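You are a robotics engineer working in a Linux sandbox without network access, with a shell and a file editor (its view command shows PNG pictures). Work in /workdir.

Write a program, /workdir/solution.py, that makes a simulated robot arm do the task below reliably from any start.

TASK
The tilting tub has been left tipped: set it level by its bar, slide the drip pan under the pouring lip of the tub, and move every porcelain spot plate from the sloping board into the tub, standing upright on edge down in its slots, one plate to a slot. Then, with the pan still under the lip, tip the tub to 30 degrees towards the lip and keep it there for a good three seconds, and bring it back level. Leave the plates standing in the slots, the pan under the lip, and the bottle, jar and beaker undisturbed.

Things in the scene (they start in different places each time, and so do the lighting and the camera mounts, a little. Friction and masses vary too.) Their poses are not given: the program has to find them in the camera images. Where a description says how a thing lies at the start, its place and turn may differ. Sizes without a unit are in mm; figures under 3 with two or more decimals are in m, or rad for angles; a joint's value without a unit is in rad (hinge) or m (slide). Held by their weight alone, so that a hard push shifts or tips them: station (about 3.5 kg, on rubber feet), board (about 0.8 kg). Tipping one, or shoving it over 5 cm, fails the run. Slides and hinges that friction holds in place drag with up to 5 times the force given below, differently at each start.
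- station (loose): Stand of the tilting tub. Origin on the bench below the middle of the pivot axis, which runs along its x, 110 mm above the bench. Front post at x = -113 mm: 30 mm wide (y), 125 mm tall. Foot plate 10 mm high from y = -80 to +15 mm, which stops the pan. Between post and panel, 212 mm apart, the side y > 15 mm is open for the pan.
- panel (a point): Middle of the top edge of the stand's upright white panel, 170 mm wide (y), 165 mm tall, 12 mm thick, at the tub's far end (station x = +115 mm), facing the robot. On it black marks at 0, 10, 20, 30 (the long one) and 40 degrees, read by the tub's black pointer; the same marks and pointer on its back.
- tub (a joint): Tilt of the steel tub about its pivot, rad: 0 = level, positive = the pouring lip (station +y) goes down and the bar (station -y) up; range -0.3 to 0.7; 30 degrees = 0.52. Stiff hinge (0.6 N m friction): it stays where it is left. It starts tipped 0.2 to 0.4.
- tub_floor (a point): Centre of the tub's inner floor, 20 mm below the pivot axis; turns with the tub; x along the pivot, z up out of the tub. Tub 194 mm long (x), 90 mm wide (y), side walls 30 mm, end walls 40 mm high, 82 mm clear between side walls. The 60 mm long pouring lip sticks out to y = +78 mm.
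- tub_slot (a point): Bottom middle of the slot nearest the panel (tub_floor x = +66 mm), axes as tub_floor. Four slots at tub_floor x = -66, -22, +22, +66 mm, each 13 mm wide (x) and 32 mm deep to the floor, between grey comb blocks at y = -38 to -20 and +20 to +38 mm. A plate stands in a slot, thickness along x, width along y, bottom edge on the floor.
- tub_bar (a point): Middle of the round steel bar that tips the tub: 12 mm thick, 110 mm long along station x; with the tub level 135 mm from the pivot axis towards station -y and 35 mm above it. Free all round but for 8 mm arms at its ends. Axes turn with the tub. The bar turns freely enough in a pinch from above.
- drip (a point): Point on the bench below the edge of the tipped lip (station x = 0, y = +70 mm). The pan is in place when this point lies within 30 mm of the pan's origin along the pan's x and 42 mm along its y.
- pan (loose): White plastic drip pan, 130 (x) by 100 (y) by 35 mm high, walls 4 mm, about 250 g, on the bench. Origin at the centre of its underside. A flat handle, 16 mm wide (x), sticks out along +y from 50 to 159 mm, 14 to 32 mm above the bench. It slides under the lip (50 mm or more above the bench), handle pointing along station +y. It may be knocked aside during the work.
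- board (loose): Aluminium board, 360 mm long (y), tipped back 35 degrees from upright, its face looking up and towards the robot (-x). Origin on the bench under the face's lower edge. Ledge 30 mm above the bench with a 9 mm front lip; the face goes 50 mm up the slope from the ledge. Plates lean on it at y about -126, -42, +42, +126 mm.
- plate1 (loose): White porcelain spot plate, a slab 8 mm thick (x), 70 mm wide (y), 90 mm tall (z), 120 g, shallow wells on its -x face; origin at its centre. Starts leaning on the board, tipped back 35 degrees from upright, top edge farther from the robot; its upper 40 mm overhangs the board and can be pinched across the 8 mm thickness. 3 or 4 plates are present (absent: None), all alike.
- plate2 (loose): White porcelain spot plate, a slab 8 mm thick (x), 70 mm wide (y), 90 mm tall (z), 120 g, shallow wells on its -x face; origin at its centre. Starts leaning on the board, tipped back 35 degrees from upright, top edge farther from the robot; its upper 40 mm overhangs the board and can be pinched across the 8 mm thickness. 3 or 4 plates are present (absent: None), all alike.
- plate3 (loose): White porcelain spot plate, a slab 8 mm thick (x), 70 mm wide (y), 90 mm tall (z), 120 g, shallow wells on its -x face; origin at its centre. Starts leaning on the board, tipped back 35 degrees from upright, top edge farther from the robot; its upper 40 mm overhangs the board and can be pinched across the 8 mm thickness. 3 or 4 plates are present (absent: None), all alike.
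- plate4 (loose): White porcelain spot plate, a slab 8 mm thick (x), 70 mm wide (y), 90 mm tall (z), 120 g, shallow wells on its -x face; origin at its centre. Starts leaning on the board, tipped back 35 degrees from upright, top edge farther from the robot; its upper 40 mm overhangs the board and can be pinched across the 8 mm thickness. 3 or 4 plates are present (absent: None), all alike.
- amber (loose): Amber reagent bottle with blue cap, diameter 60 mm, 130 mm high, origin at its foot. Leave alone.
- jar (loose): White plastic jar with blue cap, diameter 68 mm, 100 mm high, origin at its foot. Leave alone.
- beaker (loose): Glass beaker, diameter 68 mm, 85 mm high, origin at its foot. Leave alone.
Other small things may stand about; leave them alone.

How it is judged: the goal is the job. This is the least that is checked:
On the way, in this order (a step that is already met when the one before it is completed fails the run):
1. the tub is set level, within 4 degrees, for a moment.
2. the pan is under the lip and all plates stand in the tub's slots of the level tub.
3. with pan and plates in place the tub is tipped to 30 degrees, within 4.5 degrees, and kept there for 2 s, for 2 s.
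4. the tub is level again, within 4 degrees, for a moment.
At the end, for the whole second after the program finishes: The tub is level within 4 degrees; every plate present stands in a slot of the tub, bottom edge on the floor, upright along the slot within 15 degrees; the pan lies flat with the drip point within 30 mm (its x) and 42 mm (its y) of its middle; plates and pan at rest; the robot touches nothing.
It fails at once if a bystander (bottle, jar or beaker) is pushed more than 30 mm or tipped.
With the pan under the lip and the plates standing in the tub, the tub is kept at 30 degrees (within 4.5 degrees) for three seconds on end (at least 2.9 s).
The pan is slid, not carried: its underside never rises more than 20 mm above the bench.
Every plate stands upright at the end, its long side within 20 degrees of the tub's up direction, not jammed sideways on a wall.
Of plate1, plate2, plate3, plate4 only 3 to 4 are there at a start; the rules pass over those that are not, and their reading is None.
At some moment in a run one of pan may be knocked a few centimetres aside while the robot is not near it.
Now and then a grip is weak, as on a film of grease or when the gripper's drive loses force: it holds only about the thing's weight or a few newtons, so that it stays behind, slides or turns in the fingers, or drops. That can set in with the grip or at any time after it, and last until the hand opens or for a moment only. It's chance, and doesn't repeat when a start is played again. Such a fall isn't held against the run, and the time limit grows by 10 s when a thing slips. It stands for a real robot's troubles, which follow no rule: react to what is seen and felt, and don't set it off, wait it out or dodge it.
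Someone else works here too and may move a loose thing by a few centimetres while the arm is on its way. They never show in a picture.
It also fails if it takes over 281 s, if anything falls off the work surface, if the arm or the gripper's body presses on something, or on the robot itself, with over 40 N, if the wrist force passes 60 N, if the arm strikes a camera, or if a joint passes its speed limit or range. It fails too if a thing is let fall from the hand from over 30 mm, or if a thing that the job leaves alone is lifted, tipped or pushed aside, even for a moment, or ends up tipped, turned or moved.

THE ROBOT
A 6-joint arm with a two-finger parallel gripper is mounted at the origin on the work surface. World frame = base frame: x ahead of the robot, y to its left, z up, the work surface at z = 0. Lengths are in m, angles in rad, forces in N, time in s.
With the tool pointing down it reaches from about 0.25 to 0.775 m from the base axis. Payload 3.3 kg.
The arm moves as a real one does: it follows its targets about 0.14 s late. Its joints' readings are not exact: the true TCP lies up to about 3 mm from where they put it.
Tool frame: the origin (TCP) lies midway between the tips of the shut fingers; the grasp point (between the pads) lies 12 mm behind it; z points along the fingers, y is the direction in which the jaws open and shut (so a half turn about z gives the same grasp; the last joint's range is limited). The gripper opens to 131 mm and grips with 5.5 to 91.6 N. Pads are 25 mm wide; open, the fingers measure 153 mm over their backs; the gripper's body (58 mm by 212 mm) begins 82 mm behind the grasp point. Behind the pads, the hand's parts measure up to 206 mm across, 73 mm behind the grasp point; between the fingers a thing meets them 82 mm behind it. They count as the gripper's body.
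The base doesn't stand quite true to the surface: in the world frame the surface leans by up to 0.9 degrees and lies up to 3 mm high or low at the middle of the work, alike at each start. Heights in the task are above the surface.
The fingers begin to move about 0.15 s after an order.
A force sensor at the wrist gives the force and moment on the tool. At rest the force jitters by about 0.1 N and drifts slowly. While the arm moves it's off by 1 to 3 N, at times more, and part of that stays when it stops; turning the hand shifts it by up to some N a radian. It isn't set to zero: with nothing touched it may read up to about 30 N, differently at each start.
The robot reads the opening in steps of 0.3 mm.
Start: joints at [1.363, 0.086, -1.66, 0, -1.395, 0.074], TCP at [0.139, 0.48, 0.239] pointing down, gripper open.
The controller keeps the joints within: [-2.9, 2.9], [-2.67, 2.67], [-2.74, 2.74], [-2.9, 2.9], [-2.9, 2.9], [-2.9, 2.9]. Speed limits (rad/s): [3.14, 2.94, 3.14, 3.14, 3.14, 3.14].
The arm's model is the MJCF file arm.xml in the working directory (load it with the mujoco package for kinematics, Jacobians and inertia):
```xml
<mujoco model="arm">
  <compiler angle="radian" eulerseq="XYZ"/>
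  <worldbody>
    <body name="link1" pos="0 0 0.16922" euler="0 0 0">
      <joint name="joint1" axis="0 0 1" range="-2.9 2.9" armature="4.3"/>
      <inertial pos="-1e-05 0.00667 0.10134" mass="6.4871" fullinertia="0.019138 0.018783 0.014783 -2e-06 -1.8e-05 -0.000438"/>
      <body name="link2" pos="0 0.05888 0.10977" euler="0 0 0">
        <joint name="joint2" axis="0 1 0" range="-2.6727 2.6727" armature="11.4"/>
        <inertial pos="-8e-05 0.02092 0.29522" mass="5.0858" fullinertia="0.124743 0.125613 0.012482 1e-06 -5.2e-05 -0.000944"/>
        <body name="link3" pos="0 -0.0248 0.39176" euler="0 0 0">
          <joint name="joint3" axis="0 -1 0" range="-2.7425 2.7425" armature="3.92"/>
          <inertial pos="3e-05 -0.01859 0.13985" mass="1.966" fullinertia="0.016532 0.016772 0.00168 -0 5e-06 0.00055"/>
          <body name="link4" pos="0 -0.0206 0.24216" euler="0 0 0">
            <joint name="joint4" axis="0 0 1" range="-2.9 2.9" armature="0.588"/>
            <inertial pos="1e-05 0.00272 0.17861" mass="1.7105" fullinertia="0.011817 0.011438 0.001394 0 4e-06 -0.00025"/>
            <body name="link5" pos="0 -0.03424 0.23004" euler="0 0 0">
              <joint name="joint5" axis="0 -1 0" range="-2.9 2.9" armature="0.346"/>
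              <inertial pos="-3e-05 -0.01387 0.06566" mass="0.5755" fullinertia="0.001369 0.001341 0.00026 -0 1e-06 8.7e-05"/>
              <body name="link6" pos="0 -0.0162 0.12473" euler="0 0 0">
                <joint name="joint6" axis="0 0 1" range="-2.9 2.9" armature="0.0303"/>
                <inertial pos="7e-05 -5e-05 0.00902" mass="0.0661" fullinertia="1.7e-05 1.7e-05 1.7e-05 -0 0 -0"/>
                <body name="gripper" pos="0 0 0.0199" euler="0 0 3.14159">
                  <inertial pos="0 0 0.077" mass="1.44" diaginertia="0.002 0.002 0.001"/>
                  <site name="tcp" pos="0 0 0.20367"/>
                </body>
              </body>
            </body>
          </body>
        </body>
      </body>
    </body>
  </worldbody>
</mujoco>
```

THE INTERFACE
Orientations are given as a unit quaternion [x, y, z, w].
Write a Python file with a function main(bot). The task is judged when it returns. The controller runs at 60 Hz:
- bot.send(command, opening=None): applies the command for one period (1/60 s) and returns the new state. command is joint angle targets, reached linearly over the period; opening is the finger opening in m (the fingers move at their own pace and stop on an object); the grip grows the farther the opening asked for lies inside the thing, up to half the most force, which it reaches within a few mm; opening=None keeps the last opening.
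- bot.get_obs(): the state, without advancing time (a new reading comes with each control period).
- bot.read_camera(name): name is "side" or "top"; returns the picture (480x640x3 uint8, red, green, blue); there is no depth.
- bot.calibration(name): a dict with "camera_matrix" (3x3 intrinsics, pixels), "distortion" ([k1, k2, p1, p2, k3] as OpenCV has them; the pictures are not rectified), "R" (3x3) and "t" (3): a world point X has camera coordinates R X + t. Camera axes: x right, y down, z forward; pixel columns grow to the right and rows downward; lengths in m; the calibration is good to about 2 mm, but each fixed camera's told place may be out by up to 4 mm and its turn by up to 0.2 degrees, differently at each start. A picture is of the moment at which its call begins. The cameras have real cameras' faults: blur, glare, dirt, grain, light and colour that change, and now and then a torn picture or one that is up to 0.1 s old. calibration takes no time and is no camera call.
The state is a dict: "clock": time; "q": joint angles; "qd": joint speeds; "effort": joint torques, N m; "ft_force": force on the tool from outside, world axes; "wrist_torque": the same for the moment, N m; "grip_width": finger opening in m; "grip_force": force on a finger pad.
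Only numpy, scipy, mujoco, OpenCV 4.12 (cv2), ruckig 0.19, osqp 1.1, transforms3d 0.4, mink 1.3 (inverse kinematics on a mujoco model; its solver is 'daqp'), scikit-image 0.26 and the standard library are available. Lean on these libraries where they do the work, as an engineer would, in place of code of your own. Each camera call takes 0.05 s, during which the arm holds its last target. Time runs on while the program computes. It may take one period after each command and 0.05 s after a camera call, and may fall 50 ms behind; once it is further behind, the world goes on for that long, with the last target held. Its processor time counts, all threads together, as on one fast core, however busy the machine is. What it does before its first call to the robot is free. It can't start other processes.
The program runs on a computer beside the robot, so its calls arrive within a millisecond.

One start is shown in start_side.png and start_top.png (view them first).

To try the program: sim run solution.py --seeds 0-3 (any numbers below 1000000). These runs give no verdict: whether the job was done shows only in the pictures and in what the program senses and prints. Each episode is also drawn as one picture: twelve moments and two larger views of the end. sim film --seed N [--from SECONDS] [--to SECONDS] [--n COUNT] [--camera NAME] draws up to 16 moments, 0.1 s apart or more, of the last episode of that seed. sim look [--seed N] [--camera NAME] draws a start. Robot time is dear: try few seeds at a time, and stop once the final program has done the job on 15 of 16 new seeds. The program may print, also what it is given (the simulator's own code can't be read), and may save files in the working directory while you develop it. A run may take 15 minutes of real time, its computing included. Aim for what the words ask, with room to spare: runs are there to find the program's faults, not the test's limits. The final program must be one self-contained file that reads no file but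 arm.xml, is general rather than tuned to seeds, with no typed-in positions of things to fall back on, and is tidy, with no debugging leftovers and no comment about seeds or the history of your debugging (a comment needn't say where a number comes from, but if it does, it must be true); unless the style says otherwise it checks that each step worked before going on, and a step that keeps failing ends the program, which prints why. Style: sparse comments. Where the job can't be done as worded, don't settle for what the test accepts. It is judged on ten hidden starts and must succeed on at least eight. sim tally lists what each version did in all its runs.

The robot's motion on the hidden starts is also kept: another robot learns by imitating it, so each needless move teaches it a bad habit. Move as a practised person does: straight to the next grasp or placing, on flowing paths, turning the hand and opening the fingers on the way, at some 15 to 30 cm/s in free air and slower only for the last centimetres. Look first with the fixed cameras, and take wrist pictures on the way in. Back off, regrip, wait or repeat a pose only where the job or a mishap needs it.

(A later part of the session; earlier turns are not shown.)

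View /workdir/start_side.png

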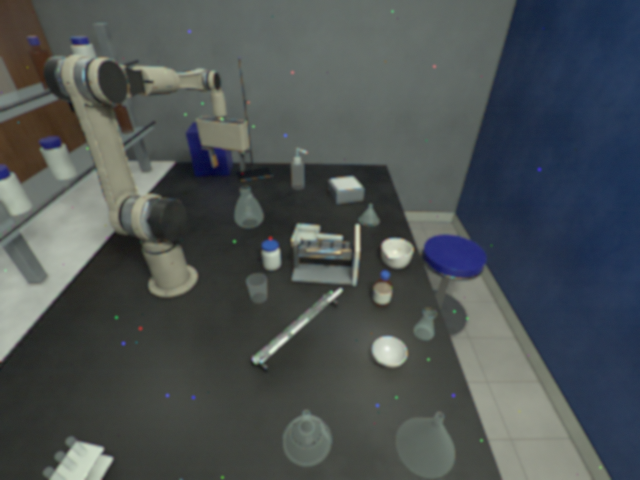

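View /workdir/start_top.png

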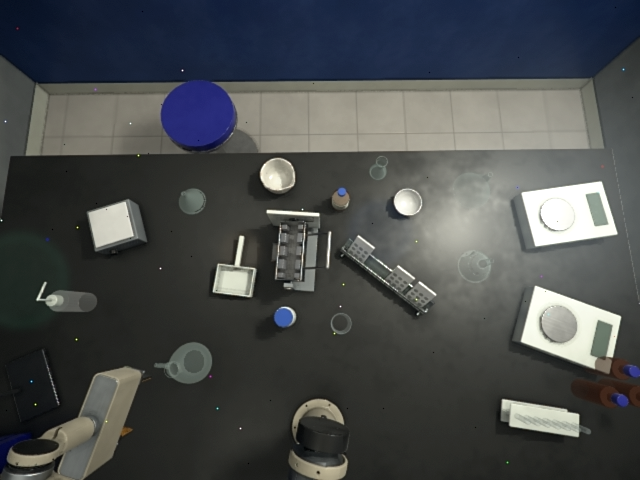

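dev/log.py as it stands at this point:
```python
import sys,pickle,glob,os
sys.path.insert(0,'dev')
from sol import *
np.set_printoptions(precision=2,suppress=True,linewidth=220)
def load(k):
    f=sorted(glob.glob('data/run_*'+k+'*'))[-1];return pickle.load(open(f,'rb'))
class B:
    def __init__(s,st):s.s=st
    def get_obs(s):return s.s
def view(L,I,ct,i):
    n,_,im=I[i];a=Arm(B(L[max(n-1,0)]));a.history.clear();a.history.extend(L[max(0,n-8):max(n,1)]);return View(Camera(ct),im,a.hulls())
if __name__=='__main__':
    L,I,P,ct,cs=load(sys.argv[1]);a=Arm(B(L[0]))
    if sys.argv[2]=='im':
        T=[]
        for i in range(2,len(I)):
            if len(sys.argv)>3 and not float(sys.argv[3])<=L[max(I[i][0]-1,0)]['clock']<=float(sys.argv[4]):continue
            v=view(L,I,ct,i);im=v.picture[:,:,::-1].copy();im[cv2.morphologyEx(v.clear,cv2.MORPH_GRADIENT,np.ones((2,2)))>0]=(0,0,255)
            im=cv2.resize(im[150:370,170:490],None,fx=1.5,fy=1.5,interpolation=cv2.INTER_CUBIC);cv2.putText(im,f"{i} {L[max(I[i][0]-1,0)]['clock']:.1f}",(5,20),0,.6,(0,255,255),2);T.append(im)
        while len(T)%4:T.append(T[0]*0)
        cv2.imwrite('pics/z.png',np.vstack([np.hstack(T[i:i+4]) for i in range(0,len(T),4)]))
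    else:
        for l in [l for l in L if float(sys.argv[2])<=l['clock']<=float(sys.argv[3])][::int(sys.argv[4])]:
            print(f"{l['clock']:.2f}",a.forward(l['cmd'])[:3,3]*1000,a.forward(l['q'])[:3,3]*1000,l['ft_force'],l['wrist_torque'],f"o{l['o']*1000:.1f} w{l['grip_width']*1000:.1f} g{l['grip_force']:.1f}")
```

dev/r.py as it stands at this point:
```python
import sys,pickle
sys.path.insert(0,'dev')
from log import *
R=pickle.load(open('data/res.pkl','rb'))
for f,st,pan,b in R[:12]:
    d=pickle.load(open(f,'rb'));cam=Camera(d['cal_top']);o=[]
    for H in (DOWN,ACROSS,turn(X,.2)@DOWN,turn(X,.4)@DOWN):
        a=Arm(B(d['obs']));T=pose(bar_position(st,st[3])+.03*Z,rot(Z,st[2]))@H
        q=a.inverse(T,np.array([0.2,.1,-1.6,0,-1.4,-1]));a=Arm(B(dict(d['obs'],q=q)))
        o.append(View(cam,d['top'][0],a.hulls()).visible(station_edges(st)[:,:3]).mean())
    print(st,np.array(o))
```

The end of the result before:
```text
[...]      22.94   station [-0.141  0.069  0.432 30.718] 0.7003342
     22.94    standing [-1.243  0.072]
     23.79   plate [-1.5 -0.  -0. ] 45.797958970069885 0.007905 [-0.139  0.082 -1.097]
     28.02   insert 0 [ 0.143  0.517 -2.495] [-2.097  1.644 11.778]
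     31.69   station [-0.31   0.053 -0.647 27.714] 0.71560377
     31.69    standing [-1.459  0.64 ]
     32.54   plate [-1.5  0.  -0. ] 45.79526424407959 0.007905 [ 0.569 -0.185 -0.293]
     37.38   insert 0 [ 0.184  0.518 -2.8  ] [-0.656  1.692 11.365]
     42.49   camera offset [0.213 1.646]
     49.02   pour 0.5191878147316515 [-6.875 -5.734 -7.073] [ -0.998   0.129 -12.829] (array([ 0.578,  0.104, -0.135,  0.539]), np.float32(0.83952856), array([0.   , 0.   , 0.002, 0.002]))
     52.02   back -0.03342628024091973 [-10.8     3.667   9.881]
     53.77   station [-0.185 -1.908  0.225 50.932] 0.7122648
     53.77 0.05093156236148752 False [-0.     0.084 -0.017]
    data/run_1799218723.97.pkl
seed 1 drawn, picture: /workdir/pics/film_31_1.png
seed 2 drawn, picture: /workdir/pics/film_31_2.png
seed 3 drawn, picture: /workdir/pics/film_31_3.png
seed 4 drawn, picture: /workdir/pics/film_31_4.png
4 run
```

```bash
cd /workdir; python dev/log.py 679.48 7.0 12 5; echo; python dev/log.py 737.52 8.0 10.2 5; echo; python dev/log.py 723.97 42 52.3 8; sim film --seed 1 --from 7 --to 12 --n 12 --camera side
```

```text
7.06 [411.15 422.48  67.78] [413.42 419.39  76.04] [-0.72 -3.97 -3.78] [ 0.06 -0.31 -0.09] o30.0 w30.1 g0.0
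7.14 [410.97 422.91  63.02] [413.12 421.38  71.49] [-0.86 -4.04 -1.78] [-0.01 -0.28 -0.06] o30.0 w30.1 g0.0
7.22 [410.96 422.97  59.54] [413.16 422.62  68.09] [-0.75 -4.7  -2.11] [ 0.   -0.28 -0.07] o30.0 w30.1 g0.0
7.31 [410.96 422.98  53.86] [412.62 422.98  64.08] [-1.06 -4.84 -1.46] [-0.01 -0.26 -0.06] o30.0 w30.1 g0.0
7.39 [410.96 422.98  47.22] [412.2  423.11  58.9 ] [-0.97 -5.01 -1.57] [-0.02 -0.28 -0.06] o30.0 w30.1 g0.0
7.47 [410.96 422.98  40.5 ] [411.81 423.1   52.37] [-0.63 -4.53 -0.89] [ 0.   -0.28 -0.06] o30.0 w30.1 g0.0
7.56 [410.96 422.98  33.78] [411.39 422.96  45.21] [-1.04 -4.77 -2.03] [-0.01 -0.28 -0.06] o30.0 w30.1 g0.0
7.64 [410.96 422.98  27.14] [411.12 422.87  38.1 ] [-1.17 -4.68 -1.78] [-0.01 -0.28 -0.07] o20.0 w30.1 g0.0
7.72 [410.96 422.97  21.46] [410.99 422.87  31.27] [-0.55 -4.72 -1.64] [-0.01 -0.29 -0.06] o20.0 w30.1 g0.0
7.81 [410.95 422.96  18.53] [410.85 422.86  25.01] [-0.96 -4.22 -1.61] [-0.02 -0.3  -0.06] o20.0 w27.3 g0.0
7.89 [410.95 422.96  18.  ] [410.62 422.72  20.4 ] [-0.73 -4.46 -2.59] [-0.01 -0.3  -0.06] o20.0 w21.2 g0.0
7.97 [410.95 422.96  18.  ] [410.55 422.69  18.31] [-0.58 -4.58 -2.07] [-0.01 -0.3  -0.06] o20.0 w20.1 g0.0
8.06 [410.95 422.96  18.  ] [410.76 422.89  18.04] [-0.74 -4.3  -1.54] [ 0.   -0.28 -0.06] o19.2 w20.1 g0.0
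8.14 [410.95 422.96  18.  ] [410.86 422.99  18.  ] [-0.6  -4.56 -1.68] [-0.01 -0.29 -0.06] o15.0 w19.9 g0.0
8.22 [410.95 422.96  18.  ] [410.89 423.02  18.  ] [-0.73 -4.63 -1.65] [-0.01 -0.29 -0.07] o11.3 w19.4 g0.0
8.31 [410.95 422.96  18.  ] [410.9  423.03  17.99] [-0.65 -4.46 -1.65] [-0.02 -0.29 -0.07] o9.2 w16.1 g0.0
8.39 [410.95 422.96  18.  ] [410.9  423.02  17.99] [-0.64 -4.8  -1.65] [-0.06 -0.27 -0.06] o7.1 w12.2 g0.2
8.47 [410.95 422.96  18.  ] [410.9  423.02  17.99] [-0.69 -4.88 -1.75] [-0.08 -0.27 -0.05] o5.0 w9.9 g0.2
8.56 [410.95 422.96  18.  ] [410.9  423.02  17.99] [-0.8  -4.92 -1.72] [-0.09 -0.27 -0.04] o2.9 w7.7 g0.2
8.64 [410.95 422.96  18.  ] [410.9  423.03  17.99] [-0.81 -4.85 -1.6 ] [-0.07 -0.27 -0.04] o2.0 w5.6 g0.2
8.72 [410.95 422.96  18.  ] [410.87 423.06  17.99] [-3.43 -4.26  0.19] [ 0.06  0.32 -0.35] o2.0 w3.8 g41.6
8.81 [410.95 422.96  18.  ] [410.91 423.14  17.99] [-0.57 -4.58 -0.66] [-0.05 -0.24 -0.04] o2.0 w3.8 g45.8
8.89 [410.97 422.96  18.06] [410.91 423.14  17.99] [-0.57 -4.77 -0.68] [-0.04 -0.23 -0.04] o2.0 w3.8 g45.8
8.97 [411.59 423.06  18.44] [410.91 423.14  17.99] [-0.71 -4.64 -0.73] [-0.05 -0.24 -0.04] o2.0 w3.8 g45.8
9.06 [414.27 423.48  18.88] [410.9  423.14  17.99] [-1.   -4.58  1.65] [-0.01 -0.02 -0.12] o2.0 w3.8 g45.8
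9.14 [417.61 423.45  18.92] [411.41 423.55  17.99] [-2.07 -4.73 -0.13] [-0.15 -0.05 -0.15] o2.0 w3.8 g45.8
9.22 [418.38 421.24  18.86] [413.78 423.11  17.99] [-0.67 -4.9   0.58] [-0.17 -0.04 -0.17] o2.0 w3.8 g45.8
9.31 [416.79 415.99  18.85] [416.51 421.93  17.97] [-0.49 -4.01  5.88] [-0.14  0.4  -0.21] o2.0 w3.8 g45.8
9.39 [414.63 407.81  18.86] [416.99 419.31  17.95] [-1.46 -3.01 10.91] [-0.15  0.86 -0.29] o2.0 w3.8 g45.8
9.47 [412.93 397.12  18.89] [416.48 414.75  17.89] [-1.77 -0.47 26.21] [-0.38  1.73 -0.48] o2.0 w3.8 g45.9
9.56 [416.48 414.75  17.89] [414.53 409.16  17.92] [ 1.65 -3.87 15.76] [-0.51  0.31  0.14] o15.8 w3.8 g45.8
9.64 [416.48 414.75  17.89] [413.26 411.72  17.86] [ 0.48 -3.48 -1.7 ] [ 0.28 -0.27 -0.09] o15.8 w4.6 g0.0
9.72 [416.49 414.76  17.95] [412.34 414.05  17.01] [ 0.06 -4.52 -2.04] [ 0.19 -0.22 -0.08] o15.8 w13.5 g0.0
9.81 [416.73 414.91  19.07] [413.4  414.26  16.72] [ 0.2  -4.99 -1.64] [ 0.14 -0.25 -0.05] o15.8 w15.3 g0.0
9.89 [417.55 415.41  22.93] [414.72 414.75  17.35] [-0.07 -4.98 -1.94] [ 0.13 -0.22 -0.07] o15.8 w15.8 g0.0
9.97 [418.81 416.18  28.91] [416.51 415.84  18.81] [ 0.15 -4.3  -2.53] [ 0.17 -0.26 -0.07] o15.8 w15.8 g0.0
10.06 [419.97 416.88  35.77] [417.18 415.62  22.16] [ 0.31 -4.58 -2.24] [ 0.14 -0.24 -0.06] o15.8 w15.8 g0.0
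10.14 [420.53 417.22  44.58] [418.26 415.94  28.04] [ 0.59 -5.17 -2.12] [ 0.14 -0.25 -0.06] o15.8 w15.8 g0.0
10.22 [420.61 417.28  55.9 ] [419.47 416.67  36.65] [ 0.49 -4.75 -2.  ] [ 0.14 -0.26 -0.07] o15.8 w15.8 g0.0
10.31 [420.59 417.27  67.02] [420.11 417.12  47.55] [ 1.12 -5.3  -2.05] [ 0.15 -0.25 -0.06] o30.0 w15.8 g0.0
10.39 [420.14 417.5   74.41] [420.54 417.47  59.52] [ 0.21 -4.75 -1.55] [ 0.14 -0.23 -0.06] o30.0 w15.8 g0.0
10.47 [418.38 418.47  76.78] [421.   417.93  69.74] [ 0.69 -4.88 -0.98] [ 0.13 -0.22 -0.04] o30.0 w20.9 g0.0
10.56 [415.78 420.    75.72] [420.48 419.38  75.75] [-0.19 -5.14 -2.63] [ 0.13 -0.23 -0.05] o30.0 w28.3 g0.0
10.64 [413.24 421.57  71.99] [418.44 421.04  78.98] [-0.23 -5.1  -1.26] [ 0.09 -0.21 -0.06] o30.0 w29.8 g0.0
10.82 [411.51 422.64  66.51] [413.59 422.54  73.33] [-1.34 -4.19 -1.99] [-0.02 -0.26 -0.08] o30.0 w30.1 g0.0
10.91 [410.98 422.95  62.9 ] [412.85 422.46  71.29] [-0.41 -4.57 -1.23] [-0.02 -0.27 -0.06] o30.0 w30.1 g0.0
10.99 [410.96 422.97  59.72] [412.73 423.46  68.78] [-0.47 -4.85 -1.64] [-0.01 -0.29 -0.06] o30.0 w30.1 g0.0
11.07 [410.96 422.97  54.22] [412.65 424.09  66.22] [-1.14 -4.54 -1.3 ] [-0.02 -0.27 -0.06] o30.0 w30.1 g0.0
11.16 [410.96 422.97  47.74] [412.71 424.46  62.51] [-0.57 -4.68 -1.48] [-0.01 -0.26 -0.06] o30.0 w30.1 g0.0
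11.24 [410.96 422.97  41.16] [412.34 424.32  55.78] [-0.63 -3.88 -1.16] [-0.02 -0.27 -0.07] o30.0 w30.1 g0.0
11.32 [410.96 422.97  34.58] [411.64 423.72  47.57] [-0.84 -3.74 -1.88] [-0.02 -0.28 -0.06] o30.0 w30.1 g0.0
11.41 [410.96 422.97  28.04] [411.12 423.22  39.63] [-0.34 -4.44 -2.8 ] [-0.02 -0.28 -0.06] o30.0 w30.1 g0.0
11.49 [410.96 422.97  22.2 ] [410.92 423.01  32.54] [-0.42 -3.86 15.82] [-0.15  0.87 -0.14] o20.0 w30.1 g10.5
11.57 [410.92 423.01  32.54] [410.75 423.23  31.64] [ -5.8  -12.95  51.17] [-2.88  4.14  0.33] o42.1 w29.1 g25.0
11.66 [410.92 423.01  32.54] [410.41 422.78  31.82] [ 2.03 -3.33 29.85] [-0.48  1.08 -0.04] o42.1 w23.5 g15.2
11.74 [410.92 423.01  32.54] [410.98 423.21  31.5 ] [-1.34 -2.84  3.58] [ 0.22  0.15 -0.16] o42.1 w36.2 g2.1
11.82 [411.04 423.01  33.  ] [410.97 423.2   31.48] [-1.11 -3.1   2.73] [ 0.18  0.09 -0.17] o42.1 w41.1 g2.0
11.91 [411.72 423.02  35.67] [410.98 423.19  31.48] [-1.04 -3.13  2.84] [ 0.18  0.11 -0.15] o42.1 w41.8 g1.9
11.99 [413.1  423.01  41.02] [410.97 423.19  31.49] [-0.6  -3.    2.66] [ 0.21  0.05 -0.17] o42.1 w42.1 g1.9

8.00 [539.72 357.9   37.81] [540.08 358.04  49.07] [-0.73 -2.05 -6.18] [ 0.14 -0.32 -0.  ] o30.0 w30.1 g0.0
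8.08 [539.72 357.9   31.09] [539.7  357.91  41.91] [-0.91 -1.76 -6.37] [ 0.14 -0.31 -0.  ] o30.0 w30.1 g0.0
8.17 [539.71 357.89  24.65] [539.54 357.91  35.02] [-0.54 -2.64 -6.77] [ 0.14 -0.32  0.  ] o20.0 w30.1 g0.0
8.25 [539.71 357.89  19.9 ] [539.49 357.98  28.48] [-0.64 -1.83 -6.75] [ 0.14 -0.29 -0.  ] o20.0 w30.1 g0.2
8.33 [539.7  357.88  18.15] [539.21 357.91  22.86] [-1.13 -2.26 -6.47] [ 0.08 -0.2   0.  ] o20.0 w23.7 g0.3
8.42 [539.7  357.88  18.  ] [539.07 357.87  19.25] [-0.94 -2.44 -6.64] [ 0.11 -0.2  -0.01] o20.0 w20.7 g0.3
8.50 [539.7  357.88  18.  ] [539.18 357.96  18.09] [-0.97 -2.52 -6.49] [ 0.08 -0.2  -0.  ] o20.0 w20.1 g0.3
8.58 [539.7  357.88  18.  ] [539.4  358.09  18.02] [-0.99 -2.55 -6.44] [ 0.05 -0.2   0.  ] o17.5 w20.1 g0.3
8.67 [539.7  357.88  18.  ] [539.47 358.14  18.  ] [-1.01 -2.53 -6.28] [ 0.06 -0.21 -0.  ] o13.3 w19.9 g0.3
8.75 [539.7  357.88  18.  ] [539.53 358.17  17.99] [-0.93 -2.47 -6.78] [ 0.06 -0.24 -0.  ] o10.4 w18.1 g0.2
8.83 [539.7  357.88  18.  ] [539.54 358.18  17.99] [-0.94 -2.57 -6.69] [ 0.08 -0.25  0.01] o8.3 w14.3 g0.2
8.92 [539.7  357.88  18.  ] [539.55 358.19  17.98] [-0.98 -2.57 -6.73] [ 0.08 -0.24 -0.  ] o6.3 w11.2 g0.2
9.00 [539.7  357.88  18.  ] [539.55 358.19  17.98] [-0.91 -2.46 -6.78] [ 0.09 -0.24  0.01] o4.2 w8.9 g0.2
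9.08 [539.7  357.88  18.  ] [539.56 358.19  17.98] [-0.88 -2.39 -6.75] [ 0.08 -0.25 -0.  ] o2.1 w6.9 g0.2
9.17 [539.7  357.88  18.  ] [539.56 358.18  17.97] [-0.96 -3.55 -6.62] [-0.03 -0.24  0.03] o2.0 w4.8 g0.3
9.25 [539.7  357.88  18.  ] [539.59 358.22  17.98] [-0.52 -2.72 -6.22] [ 0.05 -0.28  0.04] o2.0 w3.8 g45.8
9.33 [539.7  357.88  18.  ] [539.6  358.22  17.98] [-0.66 -2.68 -6.25] [ 0.06 -0.27  0.04] o2.0 w3.8 g45.8
9.42 [539.8  357.87  18.17] [539.59 358.22  17.98] [-0.71 -2.7  -6.24] [ 0.07 -0.28  0.03] o2.0 w3.8 g45.8
9.50 [541.09 357.64  18.64] [539.6  358.22  17.98] [-0.56 -2.66 -6.27] [ 0.07 -0.27  0.01] o2.0 w3.8 g45.8
9.58 [543.9  356.44  18.92] [539.64 358.28  17.95] [-3.08 -3.27  4.56] [-0.08  0.78 -0.06] o2.0 w3.8 g45.8
9.67 [545.06 353.35  18.87] [541.15 357.75  17.97] [-1.55 -1.26 -3.08] [ 0.11  0.1  -0.16] o2.0 w3.8 g45.9
9.75 [543.06 347.9   18.86] [543.78 354.43  17.95] [-0.45 -2.28  0.28] [ 0.07  0.36 -0.17] o2.0 w3.8 g45.9
9.83 [539.68 339.92  18.87] [544.6  350.5   17.95] [-1.51 -2.16 -2.31] [-0.02  0.56 -0.19] o2.0 w3.8 g45.8
9.92 [544.46 347.95  17.87] [543.46 345.49  17.9 ] [-0.41  0.82 10.76] [ 0.19  0.92 -0.17] o15.8 w3.8 g45.8
10.00 [544.46 347.95  17.87] [541.18 343.36  17.91] [-0.56 -4.51  7.69] [-0.7   0.51  0.22] o15.8 w3.8 g45.8
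10.08 [544.46 347.95  17.87] [540.93 346.67  17.53] [-0.68 -1.83 -6.25] [ 0.3  -0.18 -0.04] o15.8 w8.9 g0.1
10.17 [544.52 347.98  18.13] [541.37 347.71  16.65] [-0.69 -2.08 -6.79] [ 0.28 -0.17 -0.03] o15.8 w14.5 g0.1

42.01 [560.59 -29.67 130.  ] [560.86 -29.93 130.03] [-11.34  -1.71   4.78] [-0.43  1.33  0.15] o6.0 w11.2 g45.8
42.14 [560.54 -30.04 130.  ] [560.87 -29.93 130.03] [-11.26  -1.69   4.76] [-0.42  1.34  0.14] o6.0 w11.2 g45.8
42.27 [560.49 -30.41 130.  ] [560.87 -29.93 130.03] [-11.31  -1.81   4.83] [-0.43  1.34  0.12] o6.0 w11.2 g45.8
42.41 [560.45 -30.78 130.  ] [560.87 -29.93 130.04] [-11.27  -1.74   4.67] [-0.43  1.34  0.11] o6.0 w11.2 g45.8
42.54 [560.41 -31.04 130.27] [560.87 -29.95 130.03] [-10.95  -0.29   4.33] [-0.12  1.29  0.11] o6.0 w11.2 g45.8
42.67 [560.47 -30.57 132.72] [560.87 -29.97 130.02] [-10.91   0.63   3.97] [0.07 1.26 0.1 ] o6.0 w11.2 g45.8
42.81 [560.63 -29.37 137.75] [560.69 -29.96 130.07] [-0.86  1.87 -1.15] [ 0.35 -0.8   0.12] o6.0 w11.2 g45.8
42.94 [560.82 -27.8  142.7 ] [559.9  -29.62 131.99] [  1.37   6.14 -11.85] [ 1.21 -1.3   0.09] o6.0 w11.2 g45.8
43.08 [560.98 -26.61 145.12] [559.54 -28.71 135.95] [  0.65   7.82 -13.85] [ 1.25 -1.11  0.1 ] o6.0 w11.2 g45.8
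43.21 [561.13 -25.45 147.19] [559.61 -27.83 138.51] [  0.66   4.3  -14.52] [ 0.47 -1.15  0.11] o6.0 w11.2 g45.8
43.34 [561.31 -24.01 150.48] [559.68 -27.05 140.66] [  1.3    2.04 -14.44] [-0.14 -1.11  0.11] o6.0 w11.2 g45.8
43.48 [561.52 -22.35 154.5 ] [559.62 -25.9  143.85] [  0.08   1.09 -14.24] [-0.34 -0.96  0.18] o6.0 w11.2 g45.8
43.61 [561.76 -20.5  158.79] [559.77 -24.4  147.77] [ -0.03   0.12 -13.23] [-0.48 -0.93  0.19] o6.0 w11.2 g45.8
43.74 [562.01 -18.53 162.95] [560.01 -22.66 152.01] [ -0.09  -0.5  -12.43] [-0.48 -0.86  0.2 ] o6.0 w11.2 g45.8
43.88 [562.28 -16.44 167.  ] [560.27 -20.73 156.29] [ -0.4   -0.27 -13.95] [-0.42 -0.83  0.21] o6.0 w11.2 g45.8
44.01 [562.55 -14.32 170.67] [560.62 -18.29 161.3 ] [ -0.18   2.03 -15.24] [-0.14 -0.79  0.19] o6.0 w11.2 g45.8
44.14 [562.79 -12.45 173.14] [561.1  -15.22 167.1 ] [ -2.34   4.28 -16.15] [ 0.44 -0.34  0.13] o6.0 w11.2 g45.8
44.27 [562.99 -10.89 174.7 ] [561.49 -12.79 171.19] [ -5.01   3.87 -16.95] [0.36 0.12 0.12] o6.0 w11.0 g45.8
44.41 [563.21  -9.18 176.44] [561.75 -11.25 173.65] [ -7.4    2.8  -15.32] [0.11 0.6  0.11] o6.0 w11.2 g45.8
44.54 [563.49  -7.01 178.98] [561.99  -9.76 175.84] [ -9.54  -0.81 -12.18] [-0.52  1.03  0.08] o6.0 w11.2 g45.8
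44.67 [563.83  -4.31 182.41] [562.32  -7.72 178.76] [-10.8   -2.61 -11.25] [-0.89  1.41  0.08] o6.0 w11.2 g45.8
44.81 [564.18  -1.63 185.74] [562.67  -5.21 182.23] [-11.26  -1.94 -11.91] [-0.89  1.47  0.07] o6.0 w11.2 g45.8
44.94 [564.46   0.57 188.25] [563.02  -2.67 185.53] [-12.22  -1.77 -12.16] [-0.88  1.55  0.07] o6.0 w11.2 g45.8
45.08 [564.68   2.29 190.09] [563.31  -0.55 188.14] [-12.01  -2.61 -11.86] [-1.02  1.59  0.08] o6.0 w11.2 g45.8
45.21 [564.85   3.63 191.43] [563.53   1.08 190.08] [-12.27  -3.4  -10.36] [-1.12  1.63  0.07] o6.0 w11.2 g45.8
45.34 [564.99   4.65 192.43] [563.69   2.39 191.5 ] [-11.92  -4.63 -10.6 ] [-1.45  1.61  0.07] o6.0 w11.2 g45.8
45.48 [565.08   5.4  193.19] [563.84   3.36 192.65] [-12.42  -3.97  -9.92] [-1.27  1.67  0.08] o6.0 w11.2 g45.8
45.61 [565.15   5.92 193.67] [563.93   4.1  193.41] [-12.33  -4.82  -9.76] [-1.49  1.65  0.07] o6.0 w11.2 g45.8
45.74 [565.2    6.28 193.99] [563.98   4.57 193.89] [-12.03  -5.24  -9.87] [-1.59  1.64  0.06] o6.0 w11.2 g45.8
45.88 [565.22   6.44 194.13] [564.02   4.89 194.22] [-12.08  -5.47  -9.8 ] [-1.68  1.65  0.07] o6.0 w11.2 g45.8
46.01 [565.22   6.44 194.13] [564.06   5.04 194.49] [-12.66  -4.56  -9.26] [-1.37  1.72  0.07] o6.0 w11.2 g45.8
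46.14 [565.22   6.44 194.13] [564.07   5.11 194.54] [-12.53  -4.94  -9.06] [-1.44  1.71  0.06] o6.0 w11.2 g45.8
46.27 [565.22   6.44 194.13] [564.07   5.11 194.54] [-12.58  -4.99  -9.03] [-1.44  1.7   0.08] o6.0 w11.2 g45.8
46.41 [565.22   6.44 194.13] [564.07   5.11 194.54] [-12.53  -4.96  -8.96] [-1.43  1.71  0.07] o6.0 w11.2 g45.8
46.54 [565.22   6.44 194.13] [564.07   5.11 194.54] [-12.53  -4.95  -9.08] [-1.45  1.7   0.07] o6.0 w11.2 g45.8
46.67 [565.22   6.44 194.13] [564.06   5.11 194.54] [-12.58  -4.82  -8.98] [-1.43  1.7   0.07] o6.0 w11.2 g45.8
46.81 [565.22   6.44 194.13] [564.07   5.11 194.54] [-12.55  -4.88  -9.03] [-1.44  1.72  0.07] o6.0 w11.2 g45.8
46.94 [565.22   6.44 194.13] [564.07   5.11 194.55] [-12.57  -4.96  -8.98] [-1.45  1.7   0.06] o6.0 w11.2 g45.8
47.08 [565.22   6.44 194.13] [564.07   5.11 194.54] [-12.57  -4.88  -9.02] [-1.44  1.71  0.07] o6.0 w11.2 g45.8
47.21 [565.22   6.44 194.13] [564.07   5.11 194.54] [-12.53  -4.88  -9.04] [-1.44  1.7   0.07] o6.0 w11.2 g45.8
47.34 [565.22   6.44 194.13] [564.07   5.11 194.54] [-12.59  -4.87  -9.04] [-1.43  1.71  0.08] o6.0 w11.2 g45.8
47.48 [565.22   6.44 194.13] [564.06   5.11 194.54] [-12.64  -4.86  -9.11] [-1.43  1.71  0.07] o6.0 w11.2 g45.8
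47.61 [565.22   6.44 194.13] [564.07   5.11 194.54] [-12.51  -4.85  -9.15] [-1.43  1.7   0.07] o6.0 w11.2 g45.8
47.74 [565.22   6.44 194.13] [564.07   5.1  194.54] [-12.47  -4.97  -9.02] [-1.44  1.71  0.07] o6.0 w11.2 g45.8
47.88 [565.22   6.44 194.13] [564.07   5.11 194.54] [-12.53  -4.88  -9.06] [-1.43  1.71  0.06] o6.0 w11.2 g45.8
48.01 [565.22   6.44 194.13] [564.07   5.11 194.55] [-12.5   -4.89  -9.01] [-1.43  1.7   0.08] o6.0 w11.2 g45.8
48.14 [565.22   6.44 194.13] [564.07   5.11 194.54] [-12.63  -4.99  -9.01] [-1.43  1.7   0.06] o6.0 w11.2 g45.8
48.27 [565.22   6.44 194.13] [564.06   5.11 194.54] [-12.59  -4.89  -9.06] [-1.44  1.7   0.07] o6.0 w11.2 g45.8
48.41 [565.22   6.44 194.13] [564.07   5.11 194.55] [-12.57  -4.94  -8.98] [-1.44  1.71  0.08] o6.0 w11.2 g45.8
48.54 [565.22   6.44 194.13] [564.07   5.11 194.55] [-12.46  -4.97  -9.08] [-1.44  1.7   0.07] o6.0 w11.2 g45.8
48.67 [565.22   6.44 194.13] [564.07   5.11 194.54] [-12.58  -5.06  -9.01] [-1.43  1.69  0.07] o6.0 w11.2 g45.8
48.81 [565.22   6.44 194.13] [564.07   5.11 194.54] [-12.55  -4.91  -8.99] [-1.44  1.71  0.06] o6.0 w11.2 g45.8
48.94 [565.22   6.44 194.13] [564.07   5.11 194.54] [-12.55  -4.84  -9.12] [-1.44  1.7   0.07] o6.0 w11.2 g45.8
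49.17 [565.19   6.27 193.95] [564.07   5.1  194.54] [-12.51  -4.94  -9.09] [-1.44  1.7   0.07] o6.0 w11.2 g45.8
49.31 [564.97   4.55 192.15] [564.07   5.11 194.54] [-12.55  -4.92  -9.07] [-1.43  1.71  0.07] o6.0 w11.2 g45.8
49.44 [564.51   0.99 188.45] [564.07   5.1  194.54] [-12.58  -4.61  -8.86] [-1.4   1.69  0.01] o6.0 w11.2 g45.8
49.58 [563.96  -3.2  184.05] [564.12   3.96 193.65] [-17.11   5.5    3.13] [ 0.69  2.74 -0.06] o6.0 w11.0 g45.8
49.71 [563.43  -7.28 179.75] [563.74   0.87 190.37] [-17.74   6.36   3.93] [ 1.2   2.78 -0.06] o6.0 w11.0 g45.8
49.84 [562.89 -11.47 174.88] [563.88  -2.47 186.95] [-16.39   8.34   4.33] [1.82 2.37 0.01] o6.0 w11.0 g45.8
49.98 [562.4  -15.19 170.1 ] [564.19  -5.82 183.5 ] [-15.09  10.27   4.83] [2.47 2.11 0.09] o6.0 w11.2 g45.8
50.11 [561.99 -18.37 165.55] [564.19  -9.07 179.8 ] [-14.79  10.82   4.85] [2.59 2.08 0.19] o6.0 w11.2 g45.9
50.24 [561.62 -21.21 161.05] [563.88 -12.3  175.25] [-14.99   9.96   5.58] [2.46 2.08 0.17] o6.0 w11.2 g45.8
50.38 [561.27 -23.87 156.43] [563.6  -15.25 170.73] [-15.43  10.35   5.24] [2.57 2.01 0.15] o6.0 w11.2 g45.8
50.51 [560.95 -26.36 151.69] [563.38 -17.96 166.16] [-14.18  10.29   5.32] [2.45 1.95 0.11] o6.0 w11.2 g45.8
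50.64 [560.65 -28.63 146.9 ] [563.12 -20.5  161.42] [-14.65   8.89   6.02] [2.19 2.03 0.15] o6.0 w11.2 g45.8
50.77 [560.37 -30.81 141.85] [562.89 -22.86 156.57] [-15.48   9.43   6.23] [2.32 2.1  0.07] o6.0 w11.2 g45.7
50.91 [560.13 -32.59 137.13] [562.62 -25.04 151.54] [-15.15   9.47   6.01] [2.28 2.12 0.06] o6.0 w11.2 g45.7
51.04 [559.98 -33.75 133.44] [562.37 -26.87 146.82] [-14.95   8.6    6.4 ] [2.12 2.1  0.08] o6.0 w11.2 g45.7
51.17 [559.88 -34.56 130.51] [562.18 -28.21 143.01] [-15.56   7.87   7.07] [1.95 2.17 0.06] o6.0 w11.2 g45.7
51.31 [559.81 -35.08 128.32] [562.06 -29.18 140.05] [-16.08   7.21   7.62] [1.77 2.24 0.07] o6.0 w11.2 g45.7
51.44 [559.76 -35.45 126.64] [561.97 -29.87 137.79] [-16.28   6.17   7.66] [1.55 2.27 0.07] o6.0 w11.2 g45.7
51.58 [559.73 -35.71 125.42] [561.9  -30.35 136.1 ] [-16.31   5.41   7.61] [1.38 2.31 0.07] o6.0 w11.2 g45.7
51.71 [559.7  -35.9  124.57] [561.85 -30.71 134.83] [-16.66   5.1    8.07] [1.37 2.34 0.07] o6.0 w11.2 g45.7
51.84 [559.68 -36.03 124.02] [561.83 -30.94 134.02] [-16.91   4.8    8.67] [1.38 2.38 0.07] o6.0 w11.2 g45.7
51.98 [559.68 -36.08 123.79] [561.8  -31.11 133.34] [-16.54   4.85   7.69] [1.23 2.34 0.07] o6.0 w11.2 g45.7
52.11 [559.68 -36.08 123.79] [561.79 -31.18 133.09] [-16.55   4.73   7.91] [1.25 2.35 0.06] o36.0 w11.2 g45.7
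52.24 [559.68 -36.08 123.79] [563.9  -31.76 132.93] [-5.01  0.55 -2.04] [ 0.04  0.14 -0.04] o36.0 w19.1 g0.0
picture: /workdir/pics/part_0_1.png
```

```bash
cd /workdir; cat > dev/r.py <<'E'
import sys,pickle
sys.path.insert(0,'dev')
from log import *
L,I,P,ct,cs=load(sys.argv[1]);a=Arm(B(L[0]))
ref=[l for l in L if l['clock']>float(sys.argv[5])][0]
for l in [l for l in L if float(sys.argv[2])<=l['clock']<=float(sys.argv[3])][::int(sys.argv[4])]:
    a.forward(l['q']);mujoco.mj_forward(a.model,a.data);J=np.zeros((6,6));mujoco.mj_jacBody(a.model,a.data,J[:3],J[3:],7)
    t=J.T@np.r_[l['ft_force']-ref['ft_force'],l['wrist_torque']-ref['wrist_torque']]
    print(f"{l['clock']:.2f}",(l['q']-l['cmd'])*1000,t,l['effort']-a.data.qfrc_bias,l['ft_force']-ref['ft_force'],f"{l['grip_width']*1000:.1f}")
E
python dev/r.py 723.97 40.6 52.6 14 40.9; echo;python dev/r.py 679.48 8.8 9.6 3 8.5
```

```text
40.61 [-2.05 -0.31 -0.16  3.46  1.22 -2.21] [6.77 0.81 0.58 4.09 1.08 0.23] [-3.79 11.02 -6.45 -3.48  1.26  0.45] [ 2.71 12.36 -2.31] 12.2
40.84 [-5.6  -0.87 -0.75  3.17  1.37 -3.1 ] [ 0.9  -0.6   0.75  0.43  0.27  0.01] [ 4.19 13.33 -5.24 -2.88  1.11  0.66] [0.64 1.58 0.82] 11.2
41.08 [-4.44 -0.88 -0.97 -0.45  1.23 -1.02] [-2.76  0.5  -1.73 -1.41 -1.12  0.04] [ 7.37 14.61 -3.61 -1.2   0.72  0.57] [-3.19 -4.7  -0.08] 11.2
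41.31 [-2.48 -0.55 -0.86 -2.44  1.12  0.4 ] [-4.15 -0.58 -1.64 -2.21 -1.8   0.05] [ 7.85 15.29 -3.38 -0.18  0.51  0.54] [-4.99 -7.06  2.4 ] 11.2
41.54 [-1.34 -0.41 -0.69 -2.44  1.07  1.54] [-4.16 -0.56 -1.64 -2.21 -1.79  0.06] [ 4.95 14.67 -3.58 -0.31  0.56  0.18] [-4.95 -7.06  2.36] 11.2
41.77 [-0.21 -0.27 -0.52 -2.44  1.05  2.2 ] [-4.18 -0.57 -1.63 -2.22 -1.79  0.07] [ 2.2  14.14 -3.98 -0.23  0.59 -0.16] [-4.96 -7.08  2.39] 11.2
42.01 [ 0.93 -0.12 -0.37 -2.45  1.01  2.29] [-4.21 -0.58 -1.6  -2.21 -1.76  0.11] [-0.44 13.52 -4.34 -0.31  0.66 -0.06] [-4.9  -7.07  2.37] 11.2
42.24 [ 2.09  0.03 -0.19 -2.44  0.97  2.37] [-4.3  -0.53 -1.62 -2.21 -1.75  0.13] [-3.18 13.01 -4.66 -0.19  0.61 -0.13] [-4.83 -7.2   2.29] 11.2
42.48 [ 3.23  0.17 -0.03 -2.44  0.94  2.44] [-4.23 -0.54 -1.61 -2.18 -1.75  0.15] [-5.92 12.34 -4.96 -0.18  0.61 -0.19] [-4.83 -7.04  2.31] 11.2
42.71 [ 1.88  3.61 -4.17 -2.4   8.47  0.77] [-2.83 -0.08 -1.13 -1.36 -1.02  0.16] [-4.74  4.81 -1.08 -0.33 -0.71 -0.23] [-2.81 -4.62  0.91] 11.2
42.94 [ -2.8   10.68 -10.83  -1.33  18.05  -2.9 ] [ 0.44  6.72 -2.08  0.83  2.81  0.21] [  3.31 -20.84   7.85  -0.39  -4.42   0.5 ] [  7.81   0.78 -14.26] 11.2
43.17 [-4.14  8.62 -8.35 -0.14 11.82 -2.44] [-0.03  8.36 -3.68  0.35  2.53  0.19] [  4.6  -18.54   8.54  -0.92  -4.12   0.54] [  7.15  -0.05 -16.86] 11.2
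43.41 [ -6.    10.05 -10.5   -0.34  14.52  -3.33] [-2.14  7.83 -3.48 -0.96  2.35  0.11] [  7.04 -19.7    9.07  -0.83  -4.04   0.57] [  6.8   -3.92 -15.72] 11.2
43.64 [ -7.05  10.3  -11.76  -0.47  15.45  -3.97] [-2.81  7.83 -3.86 -1.37  2.06  0.11] [  7.75 -19.06   9.25  -0.82  -3.7    0.66] [  6.02  -5.07 -15.44] 11.2
43.88 [ -7.5    9.7  -11.7   -0.54  14.6   -4.32] [-3.14  8.48 -4.44 -1.47  1.97  0.1 ] [  8.23 -19.73   9.59  -0.7   -3.67   0.64] [  6.03  -5.63 -16.36] 11.2
44.11 [-5.32  5.83 -8.14 -0.45  8.45 -3.79] [-1.13  9.21 -5.72 -0.17  1.36  0.14] [  5.61 -20.64  11.11  -0.45  -3.02   0.45] [  4.32  -1.88 -17.11] 11.2
44.34 [-2.92  1.64 -4.43 -0.52  2.48 -2.85] [-2.17  9.27 -7.55 -0.51 -0.07  0.19] [  6.35 -20.61  13.12  -0.18  -1.76   0.55] [ -0.02  -3.53 -16.51] 11.2
44.58 [-4.87  1.45 -5.6  -0.62  3.89 -4.07] [-3.1   9.23 -8.93 -1.08 -1.43  0.18] [  8.53 -20.21  14.19   0.05  -0.49   0.52] [ -3.34  -5.16 -15.5 ] 11.2
44.81 [-5.81  1.18 -6.23 -0.76  4.44 -4.67] [-4.32  8.73 -9.19 -1.86 -2.02  0.2 ] [  9.49 -19.02  14.08   0.2    0.1    0.47] [ -4.82  -7.3  -14.32] 11.2
45.04 [-4.58  0.34 -4.25 -0.82  1.69 -3.41] [-4.86  8.15 -9.11 -2.16 -2.27  0.19] [  9.76 -18.38  13.52   0.29   0.33   0.54] [ -5.68  -8.31 -13.31] 11.2
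45.27 [-3.5  -0.17 -2.65 -0.88 -0.4  -2.19] [-5.48  7.95 -9.02 -2.6  -2.39  0.19] [  9.79 -18.42  13.78   0.31   0.36   0.51] [ -5.69  -9.44 -12.86] 11.2
45.51 [-2.74 -0.45 -1.58 -0.95 -1.77 -1.28] [-5.68  7.62 -8.79 -2.74 -2.45  0.19] [ 10.07 -18.03  13.6    0.26   0.47   0.5 ] [ -5.7   -9.81 -12.2 ] 11.2
45.74 [-2.24 -0.53 -0.93 -0.99 -2.56 -0.64] [-6.13  7.67 -8.82 -3.04 -2.46  0.2 ] [ 10.69 -18.25  13.69   0.26   0.55   0.48] [ -5.6  -10.6  -12.28] 11.2
45.98 [-1.72 -0.63 -0.24 -1.07 -3.38 -0.03] [-5.92  7.22 -8.65 -2.86 -2.57  0.19] [ 10.61 -17.48  13.1    0.3    0.59   0.49] [ -6.15 -10.25 -11.53] 11.2
46.21 [-1.52 -0.74 -0.11 -1.07 -3.52  0.08] [-5.91  7.12 -8.57 -2.87 -2.59  0.2 ] [ 10.51 -17.67  13.41   0.37   0.6    0.47] [ -6.14 -10.22 -11.33] 11.2
46.44 [-1.52 -0.75 -0.11 -1.08 -3.53  0.07] [-5.87  7.16 -8.62 -2.86 -2.59  0.18] [ 10.53 -17.75  13.45   0.36   0.55   0.51] [ -6.17 -10.18 -11.42] 11.2
46.67 [-1.52 -0.74 -0.12 -1.07 -3.53  0.08] [-5.88  7.15 -8.6  -2.85 -2.58  0.19] [ 10.63 -17.74  13.47   0.38   0.58   0.53] [ -6.14 -10.18 -11.39] 11.2
46.91 [-1.52 -0.74 -0.11 -1.07 -3.53  0.08] [-5.92  7.13 -8.59 -2.87 -2.59  0.2 ] [ 10.56 -17.74  13.44   0.4    0.63   0.59] [ -6.15 -10.24 -11.35] 11.2
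47.14 [-1.52 -0.74 -0.11 -1.07 -3.53  0.08] [-5.93  7.1  -8.57 -2.87 -2.59  0.19] [ 10.57 -17.72  13.43   0.4    0.57   0.49] [ -6.19 -10.27 -11.32] 11.2
47.38 [-1.52 -0.75 -0.11 -1.08 -3.53  0.08] [-5.95  7.17 -8.63 -2.87 -2.59  0.21] [ 10.56 -17.73  13.37   0.36   0.62   0.49] [ -6.17 -10.28 -11.43] 11.2
47.61 [-1.52 -0.74 -0.11 -1.07 -3.53  0.08] [-5.9   7.25 -8.66 -2.85 -2.57  0.19] [ 10.55 -17.66  13.47   0.38   0.65   0.45] [ -6.08 -10.2  -11.56] 11.2
47.84 [-1.52 -0.74 -0.12 -1.07 -3.53  0.07] [-5.99  7.21 -8.68 -2.86 -2.6   0.19] [ 10.57 -17.77  13.47   0.31   0.64   0.49] [ -6.21 -10.37 -11.5 ] 11.2
48.08 [-1.52 -0.74 -0.12 -1.07 -3.52  0.08] [-5.94  7.17 -8.6  -2.87 -2.58  0.19] [ 10.51 -17.77  13.42   0.33   0.55   0.47] [ -6.09 -10.27 -11.41] 11.2
48.31 [-1.52 -0.74 -0.11 -1.07 -3.53  0.08] [-6.01  7.23 -8.67 -2.88 -2.59  0.19] [ 10.47 -17.73  13.41   0.38   0.54   0.54] [ -6.13 -10.42 -11.53] 11.2
48.54 [-1.52 -0.75 -0.11 -1.07 -3.53  0.07] [-5.97  7.22 -8.61 -2.88 -2.57  0.19] [ 10.58 -17.71  13.39   0.33   0.59   0.48] [ -6.02 -10.33 -11.49] 11.2
48.77 [-1.52 -0.74 -0.12 -1.07 -3.53  0.07] [-5.9   7.2  -8.63 -2.86 -2.59  0.19] [ 10.58 -17.75  13.43   0.33   0.57   0.47] [ -6.1  -10.21 -11.45] 11.2
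49.01 [-1.52 -0.75 -0.11 -1.08 -3.53  0.07] [-5.96  7.13 -8.56 -2.87 -2.57  0.19] [ 10.6  -17.71  13.43   0.36   0.59   0.43] [ -6.08 -10.31 -11.36] 11.2
49.34 [ 3.11 -1.49  4.86 -1.05 -9.32  4.62] [-5.92  7.25 -8.67 -2.87 -2.58  0.19] [  4.   -16.16   8.63   0.36   1.8   -0.01] [ -6.11 -10.24 -11.56] 11.2
49.58 [ 13.28  -3.98  15.87  -0.48 -22.07   9.36] [-0.15  0.77 -4.86  0.23 -3.94  0.31] [-10.9   -8.28  -5.24  -0.04   6.27  -0.33] [-10.68   0.14   0.72] 11.0
49.81 [ 15.03  -7.17  16.59   1.53 -22.83   9.66] [ 1.24 -0.13 -3.81  1.36 -3.47  0.27] [-10.9    2.99  -4.51  -0.98   5.73  -0.22] [-10.13   2.66   1.93] 11.0
50.04 [ 14.7  -11.46  16.76   3.78 -20.93   8.21] [ 2.85 -0.83 -2.45  2.56 -2.67  0.15] [-12.76  17.91  -5.63  -2.22   4.78  -0.18] [-8.27  5.38  2.76] 11.2
50.27 [ 13.74 -12.53  16.31   3.98 -20.86   7.17] [ 3.07 -0.6  -2.56  2.52 -2.58  0.18] [-12.32  16.27  -5.76  -2.25   4.86  -0.3 ] [-8.04  5.9   2.39] 11.2
50.51 [ 12.9  -13.08  16.17   4.03 -21.27   6.49] [ 2.5  -0.76 -2.38  2.17 -2.6   0.16] [-11.9   16.78  -5.95  -2.28   4.94  -0.31] [-7.74  4.93  2.91] 11.2
50.74 [ 12.18 -13.67  16.03   4.09 -21.84   5.94] [ 1.66 -1.54 -2.29  1.83 -2.92  0.18] [-11.54  16.99  -5.84  -2.24   5.05  -0.23] [-9.01  3.58  4.44] 11.2
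50.98 [ 10.79 -13.43  14.73   4.17 -20.72   4.81] [ 1.76 -0.85 -2.86  1.8  -2.98  0.21] [-11.13  16.22  -5.25  -2.37   5.21  -0.23] [-8.99  3.87  3.46] 11.2
51.21 [  9.01 -12.25  12.68   4.18 -17.97   3.41] [ 0.85 -1.5  -2.59  1.28 -3.18  0.21] [-10.06  16.39  -5.27  -2.43   5.29  -0.23] [-9.49  2.31  4.87] 11.2
51.44 [  7.85 -11.32  11.26   4.14 -15.88   2.65] [-0.01 -1.62 -2.66  0.68 -3.31  0.2 ] [-9.11 16.46 -5.13 -2.44  5.5  -0.29] [-9.84  0.81  5.25] 11.2
51.67 [  7.2  -10.62  10.35   4.15 -14.44   2.31] [-0.59 -1.71 -2.72  0.38 -3.41  0.18] [-8.74 16.6  -5.17 -2.51  5.53 -0.19] [-10.12  -0.22   5.52] 11.2
51.91 [  6.87 -10.16   9.75   4.14 -13.45   2.1 ] [-0.87 -1.48 -2.91  0.17 -3.42  0.19] [-8.68 16.4  -4.95 -2.45  5.63 -0.27] [-10.1   -0.69   5.17] 11.2
52.14 [  6.59  -9.66   9.22   4.13 -12.46   1.91] [-0.82 -1.61 -2.85  0.22 -3.45  0.2 ] [-8.54 16.65 -5.02 -2.54  5.61 -0.21] [-10.19  -0.58   5.41] 11.2
52.38 [ 4.11 -4.37  4.94  0.97  0.58  1.27] [-2.96  2.33 -1.38 -1.22  0.34  0.31] [-6.57 12.55 -6.6  -1.28  1.85 -0.37] [ 1.22 -4.77 -4.4 ] 34.7

8.81 [ 0.15  0.05  0.09  0.22  0.17 -0.37] [ 0.06 -0.64  0.5   0.01  0.02 -0.01] [ 5.78  9.18 -6.05  1.23  1.89 -0.18] [0.19 0.3  0.97] 3.8
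8.86 [ 0.16  0.06  0.08  0.22  0.19 -0.37] [ 0.07 -0.57  0.41  0.02  0.   -0.02] [ 5.65  9.11 -6.13  1.27  1.91 -0.29] [0.07 0.19 0.87] 3.8
8.91 [ 0.18  0.08 -0.11  0.27  0.42 -0.25] [ 0.04 -0.56  0.42  0.02 -0.   -0.02] [ 5.49  9.06 -6.16  1.27  1.92 -0.16] [0.13 0.2  0.88] 3.8
8.96 [ 0.33 -0.46 -1.52  0.62  1.52  1.01] [ 0.1  -0.58  0.43  0.03 -0.01 -0.02] [ 5.37  9.   -5.7   1.2   1.8  -0.21] [0.07 0.25 0.92] 3.8
9.01 [ 0.55 -2.99 -6.14  2.22  4.73  7.3 ] [ 0.07 -0.62  0.44  0.01 -0.   -0.02] [ 4.96 11.32 -3.49  1.15  1.5  -0.35] [0.06 0.19 0.95] 3.8
9.06 [ -0.26  -9.23 -16.18   7.31  12.02  26.39] [ 0.17 -1.93  1.13  0.2  -0.23  0.05] [ 4.61 19.01  4.33  0.47  0.29 -0.58] [-0.23  0.31  3.28] 3.8
9.11 [ -3.74 -18.46 -30.11  18.22  23.56  64.42] [ 0.24 -3.86  1.68  0.25 -0.93  0.09] [ 6.74 29.78 11.44 -1.36 -1.23 -0.52] [-1.36 -0.58  7.13] 3.8
9.16 [-10.55 -26.22 -40.98  33.92  34.88 116.57] [ 0.53 -0.86  0.18  0.28 -0.37  0.13] [10.62 30.94 14.7  -2.96 -2.13 -0.71] [-1.3   0.22  1.8 ] 3.8
9.21 [-18.63 -28.38 -42.82  48.16  40.55 168.71] [ 0.16 -0.98  0.33  0.14 -0.33  0.13] [12.87 26.84 12.5  -2.9  -2.   -0.71] [-0.7  -0.05  1.94] 3.8
9.26 [-25.52 -23.72 -33.9   58.51  38.97 208.28] [ 0.04 -2.44  1.44  0.17 -0.41  0.13] [13.87 18.11  6.21 -2.48 -1.6  -0.69] [0.03 0.41 4.32] 3.8
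9.31 [-29.82 -14.12 -17.28  65.52  31.44 232.83] [ 0.12 -4.32  2.64  0.29 -0.65  0.14] [12.89  9.1  -1.14 -2.34 -0.95 -0.7 ] [0.28 0.87 7.51] 3.8
9.36 [-31.52  -2.39   2.49  70.38  20.45 246.82] [ 0.34 -6.7   3.82  0.42 -1.07  0.13] [10.9   3.38 -6.67 -2.25 -0.54 -0.65] [-0.34  0.86 11.59] 3.8
9.41 [-31.14   9.47  22.24  73.79   8.07 254.13] [ 1.16 -6.63  3.88  0.67 -1.18  0.15] [  8.76   1.31 -10.85  -2.27  -0.16  -0.71] [-0.92  2.18 11.69] 3.8
9.46 [-29.23  21.51  42.13  75.73  -3.89 256.42] [  2.19 -13.02   7.36   0.87  -2.3    0.15] [  7.18 -18.08 -20.33  -2.26  -0.29  -0.69] [-2.27  3.31 22.84] 3.8
9.51 [  7.17  -2.63  -6.1  -16.71  -0.27 -60.66] [  1.62 -11.66   7.47   0.49  -1.38   0.03] [ -1.04 -11.49 -20.25  -0.4    1.62   0.17] [ 0.03  4.09 19.73] 3.8
9.56 [ 12.49  -6.34 -13.86 -28.59  -0.24 -76.93] [ -0.43 -10.47   6.72  -0.9   -1.    -0.2 ] [-11.77  22.37   7.12   5.22   1.71   0.83] [ 2.42  1.01 17.39] 3.8
```

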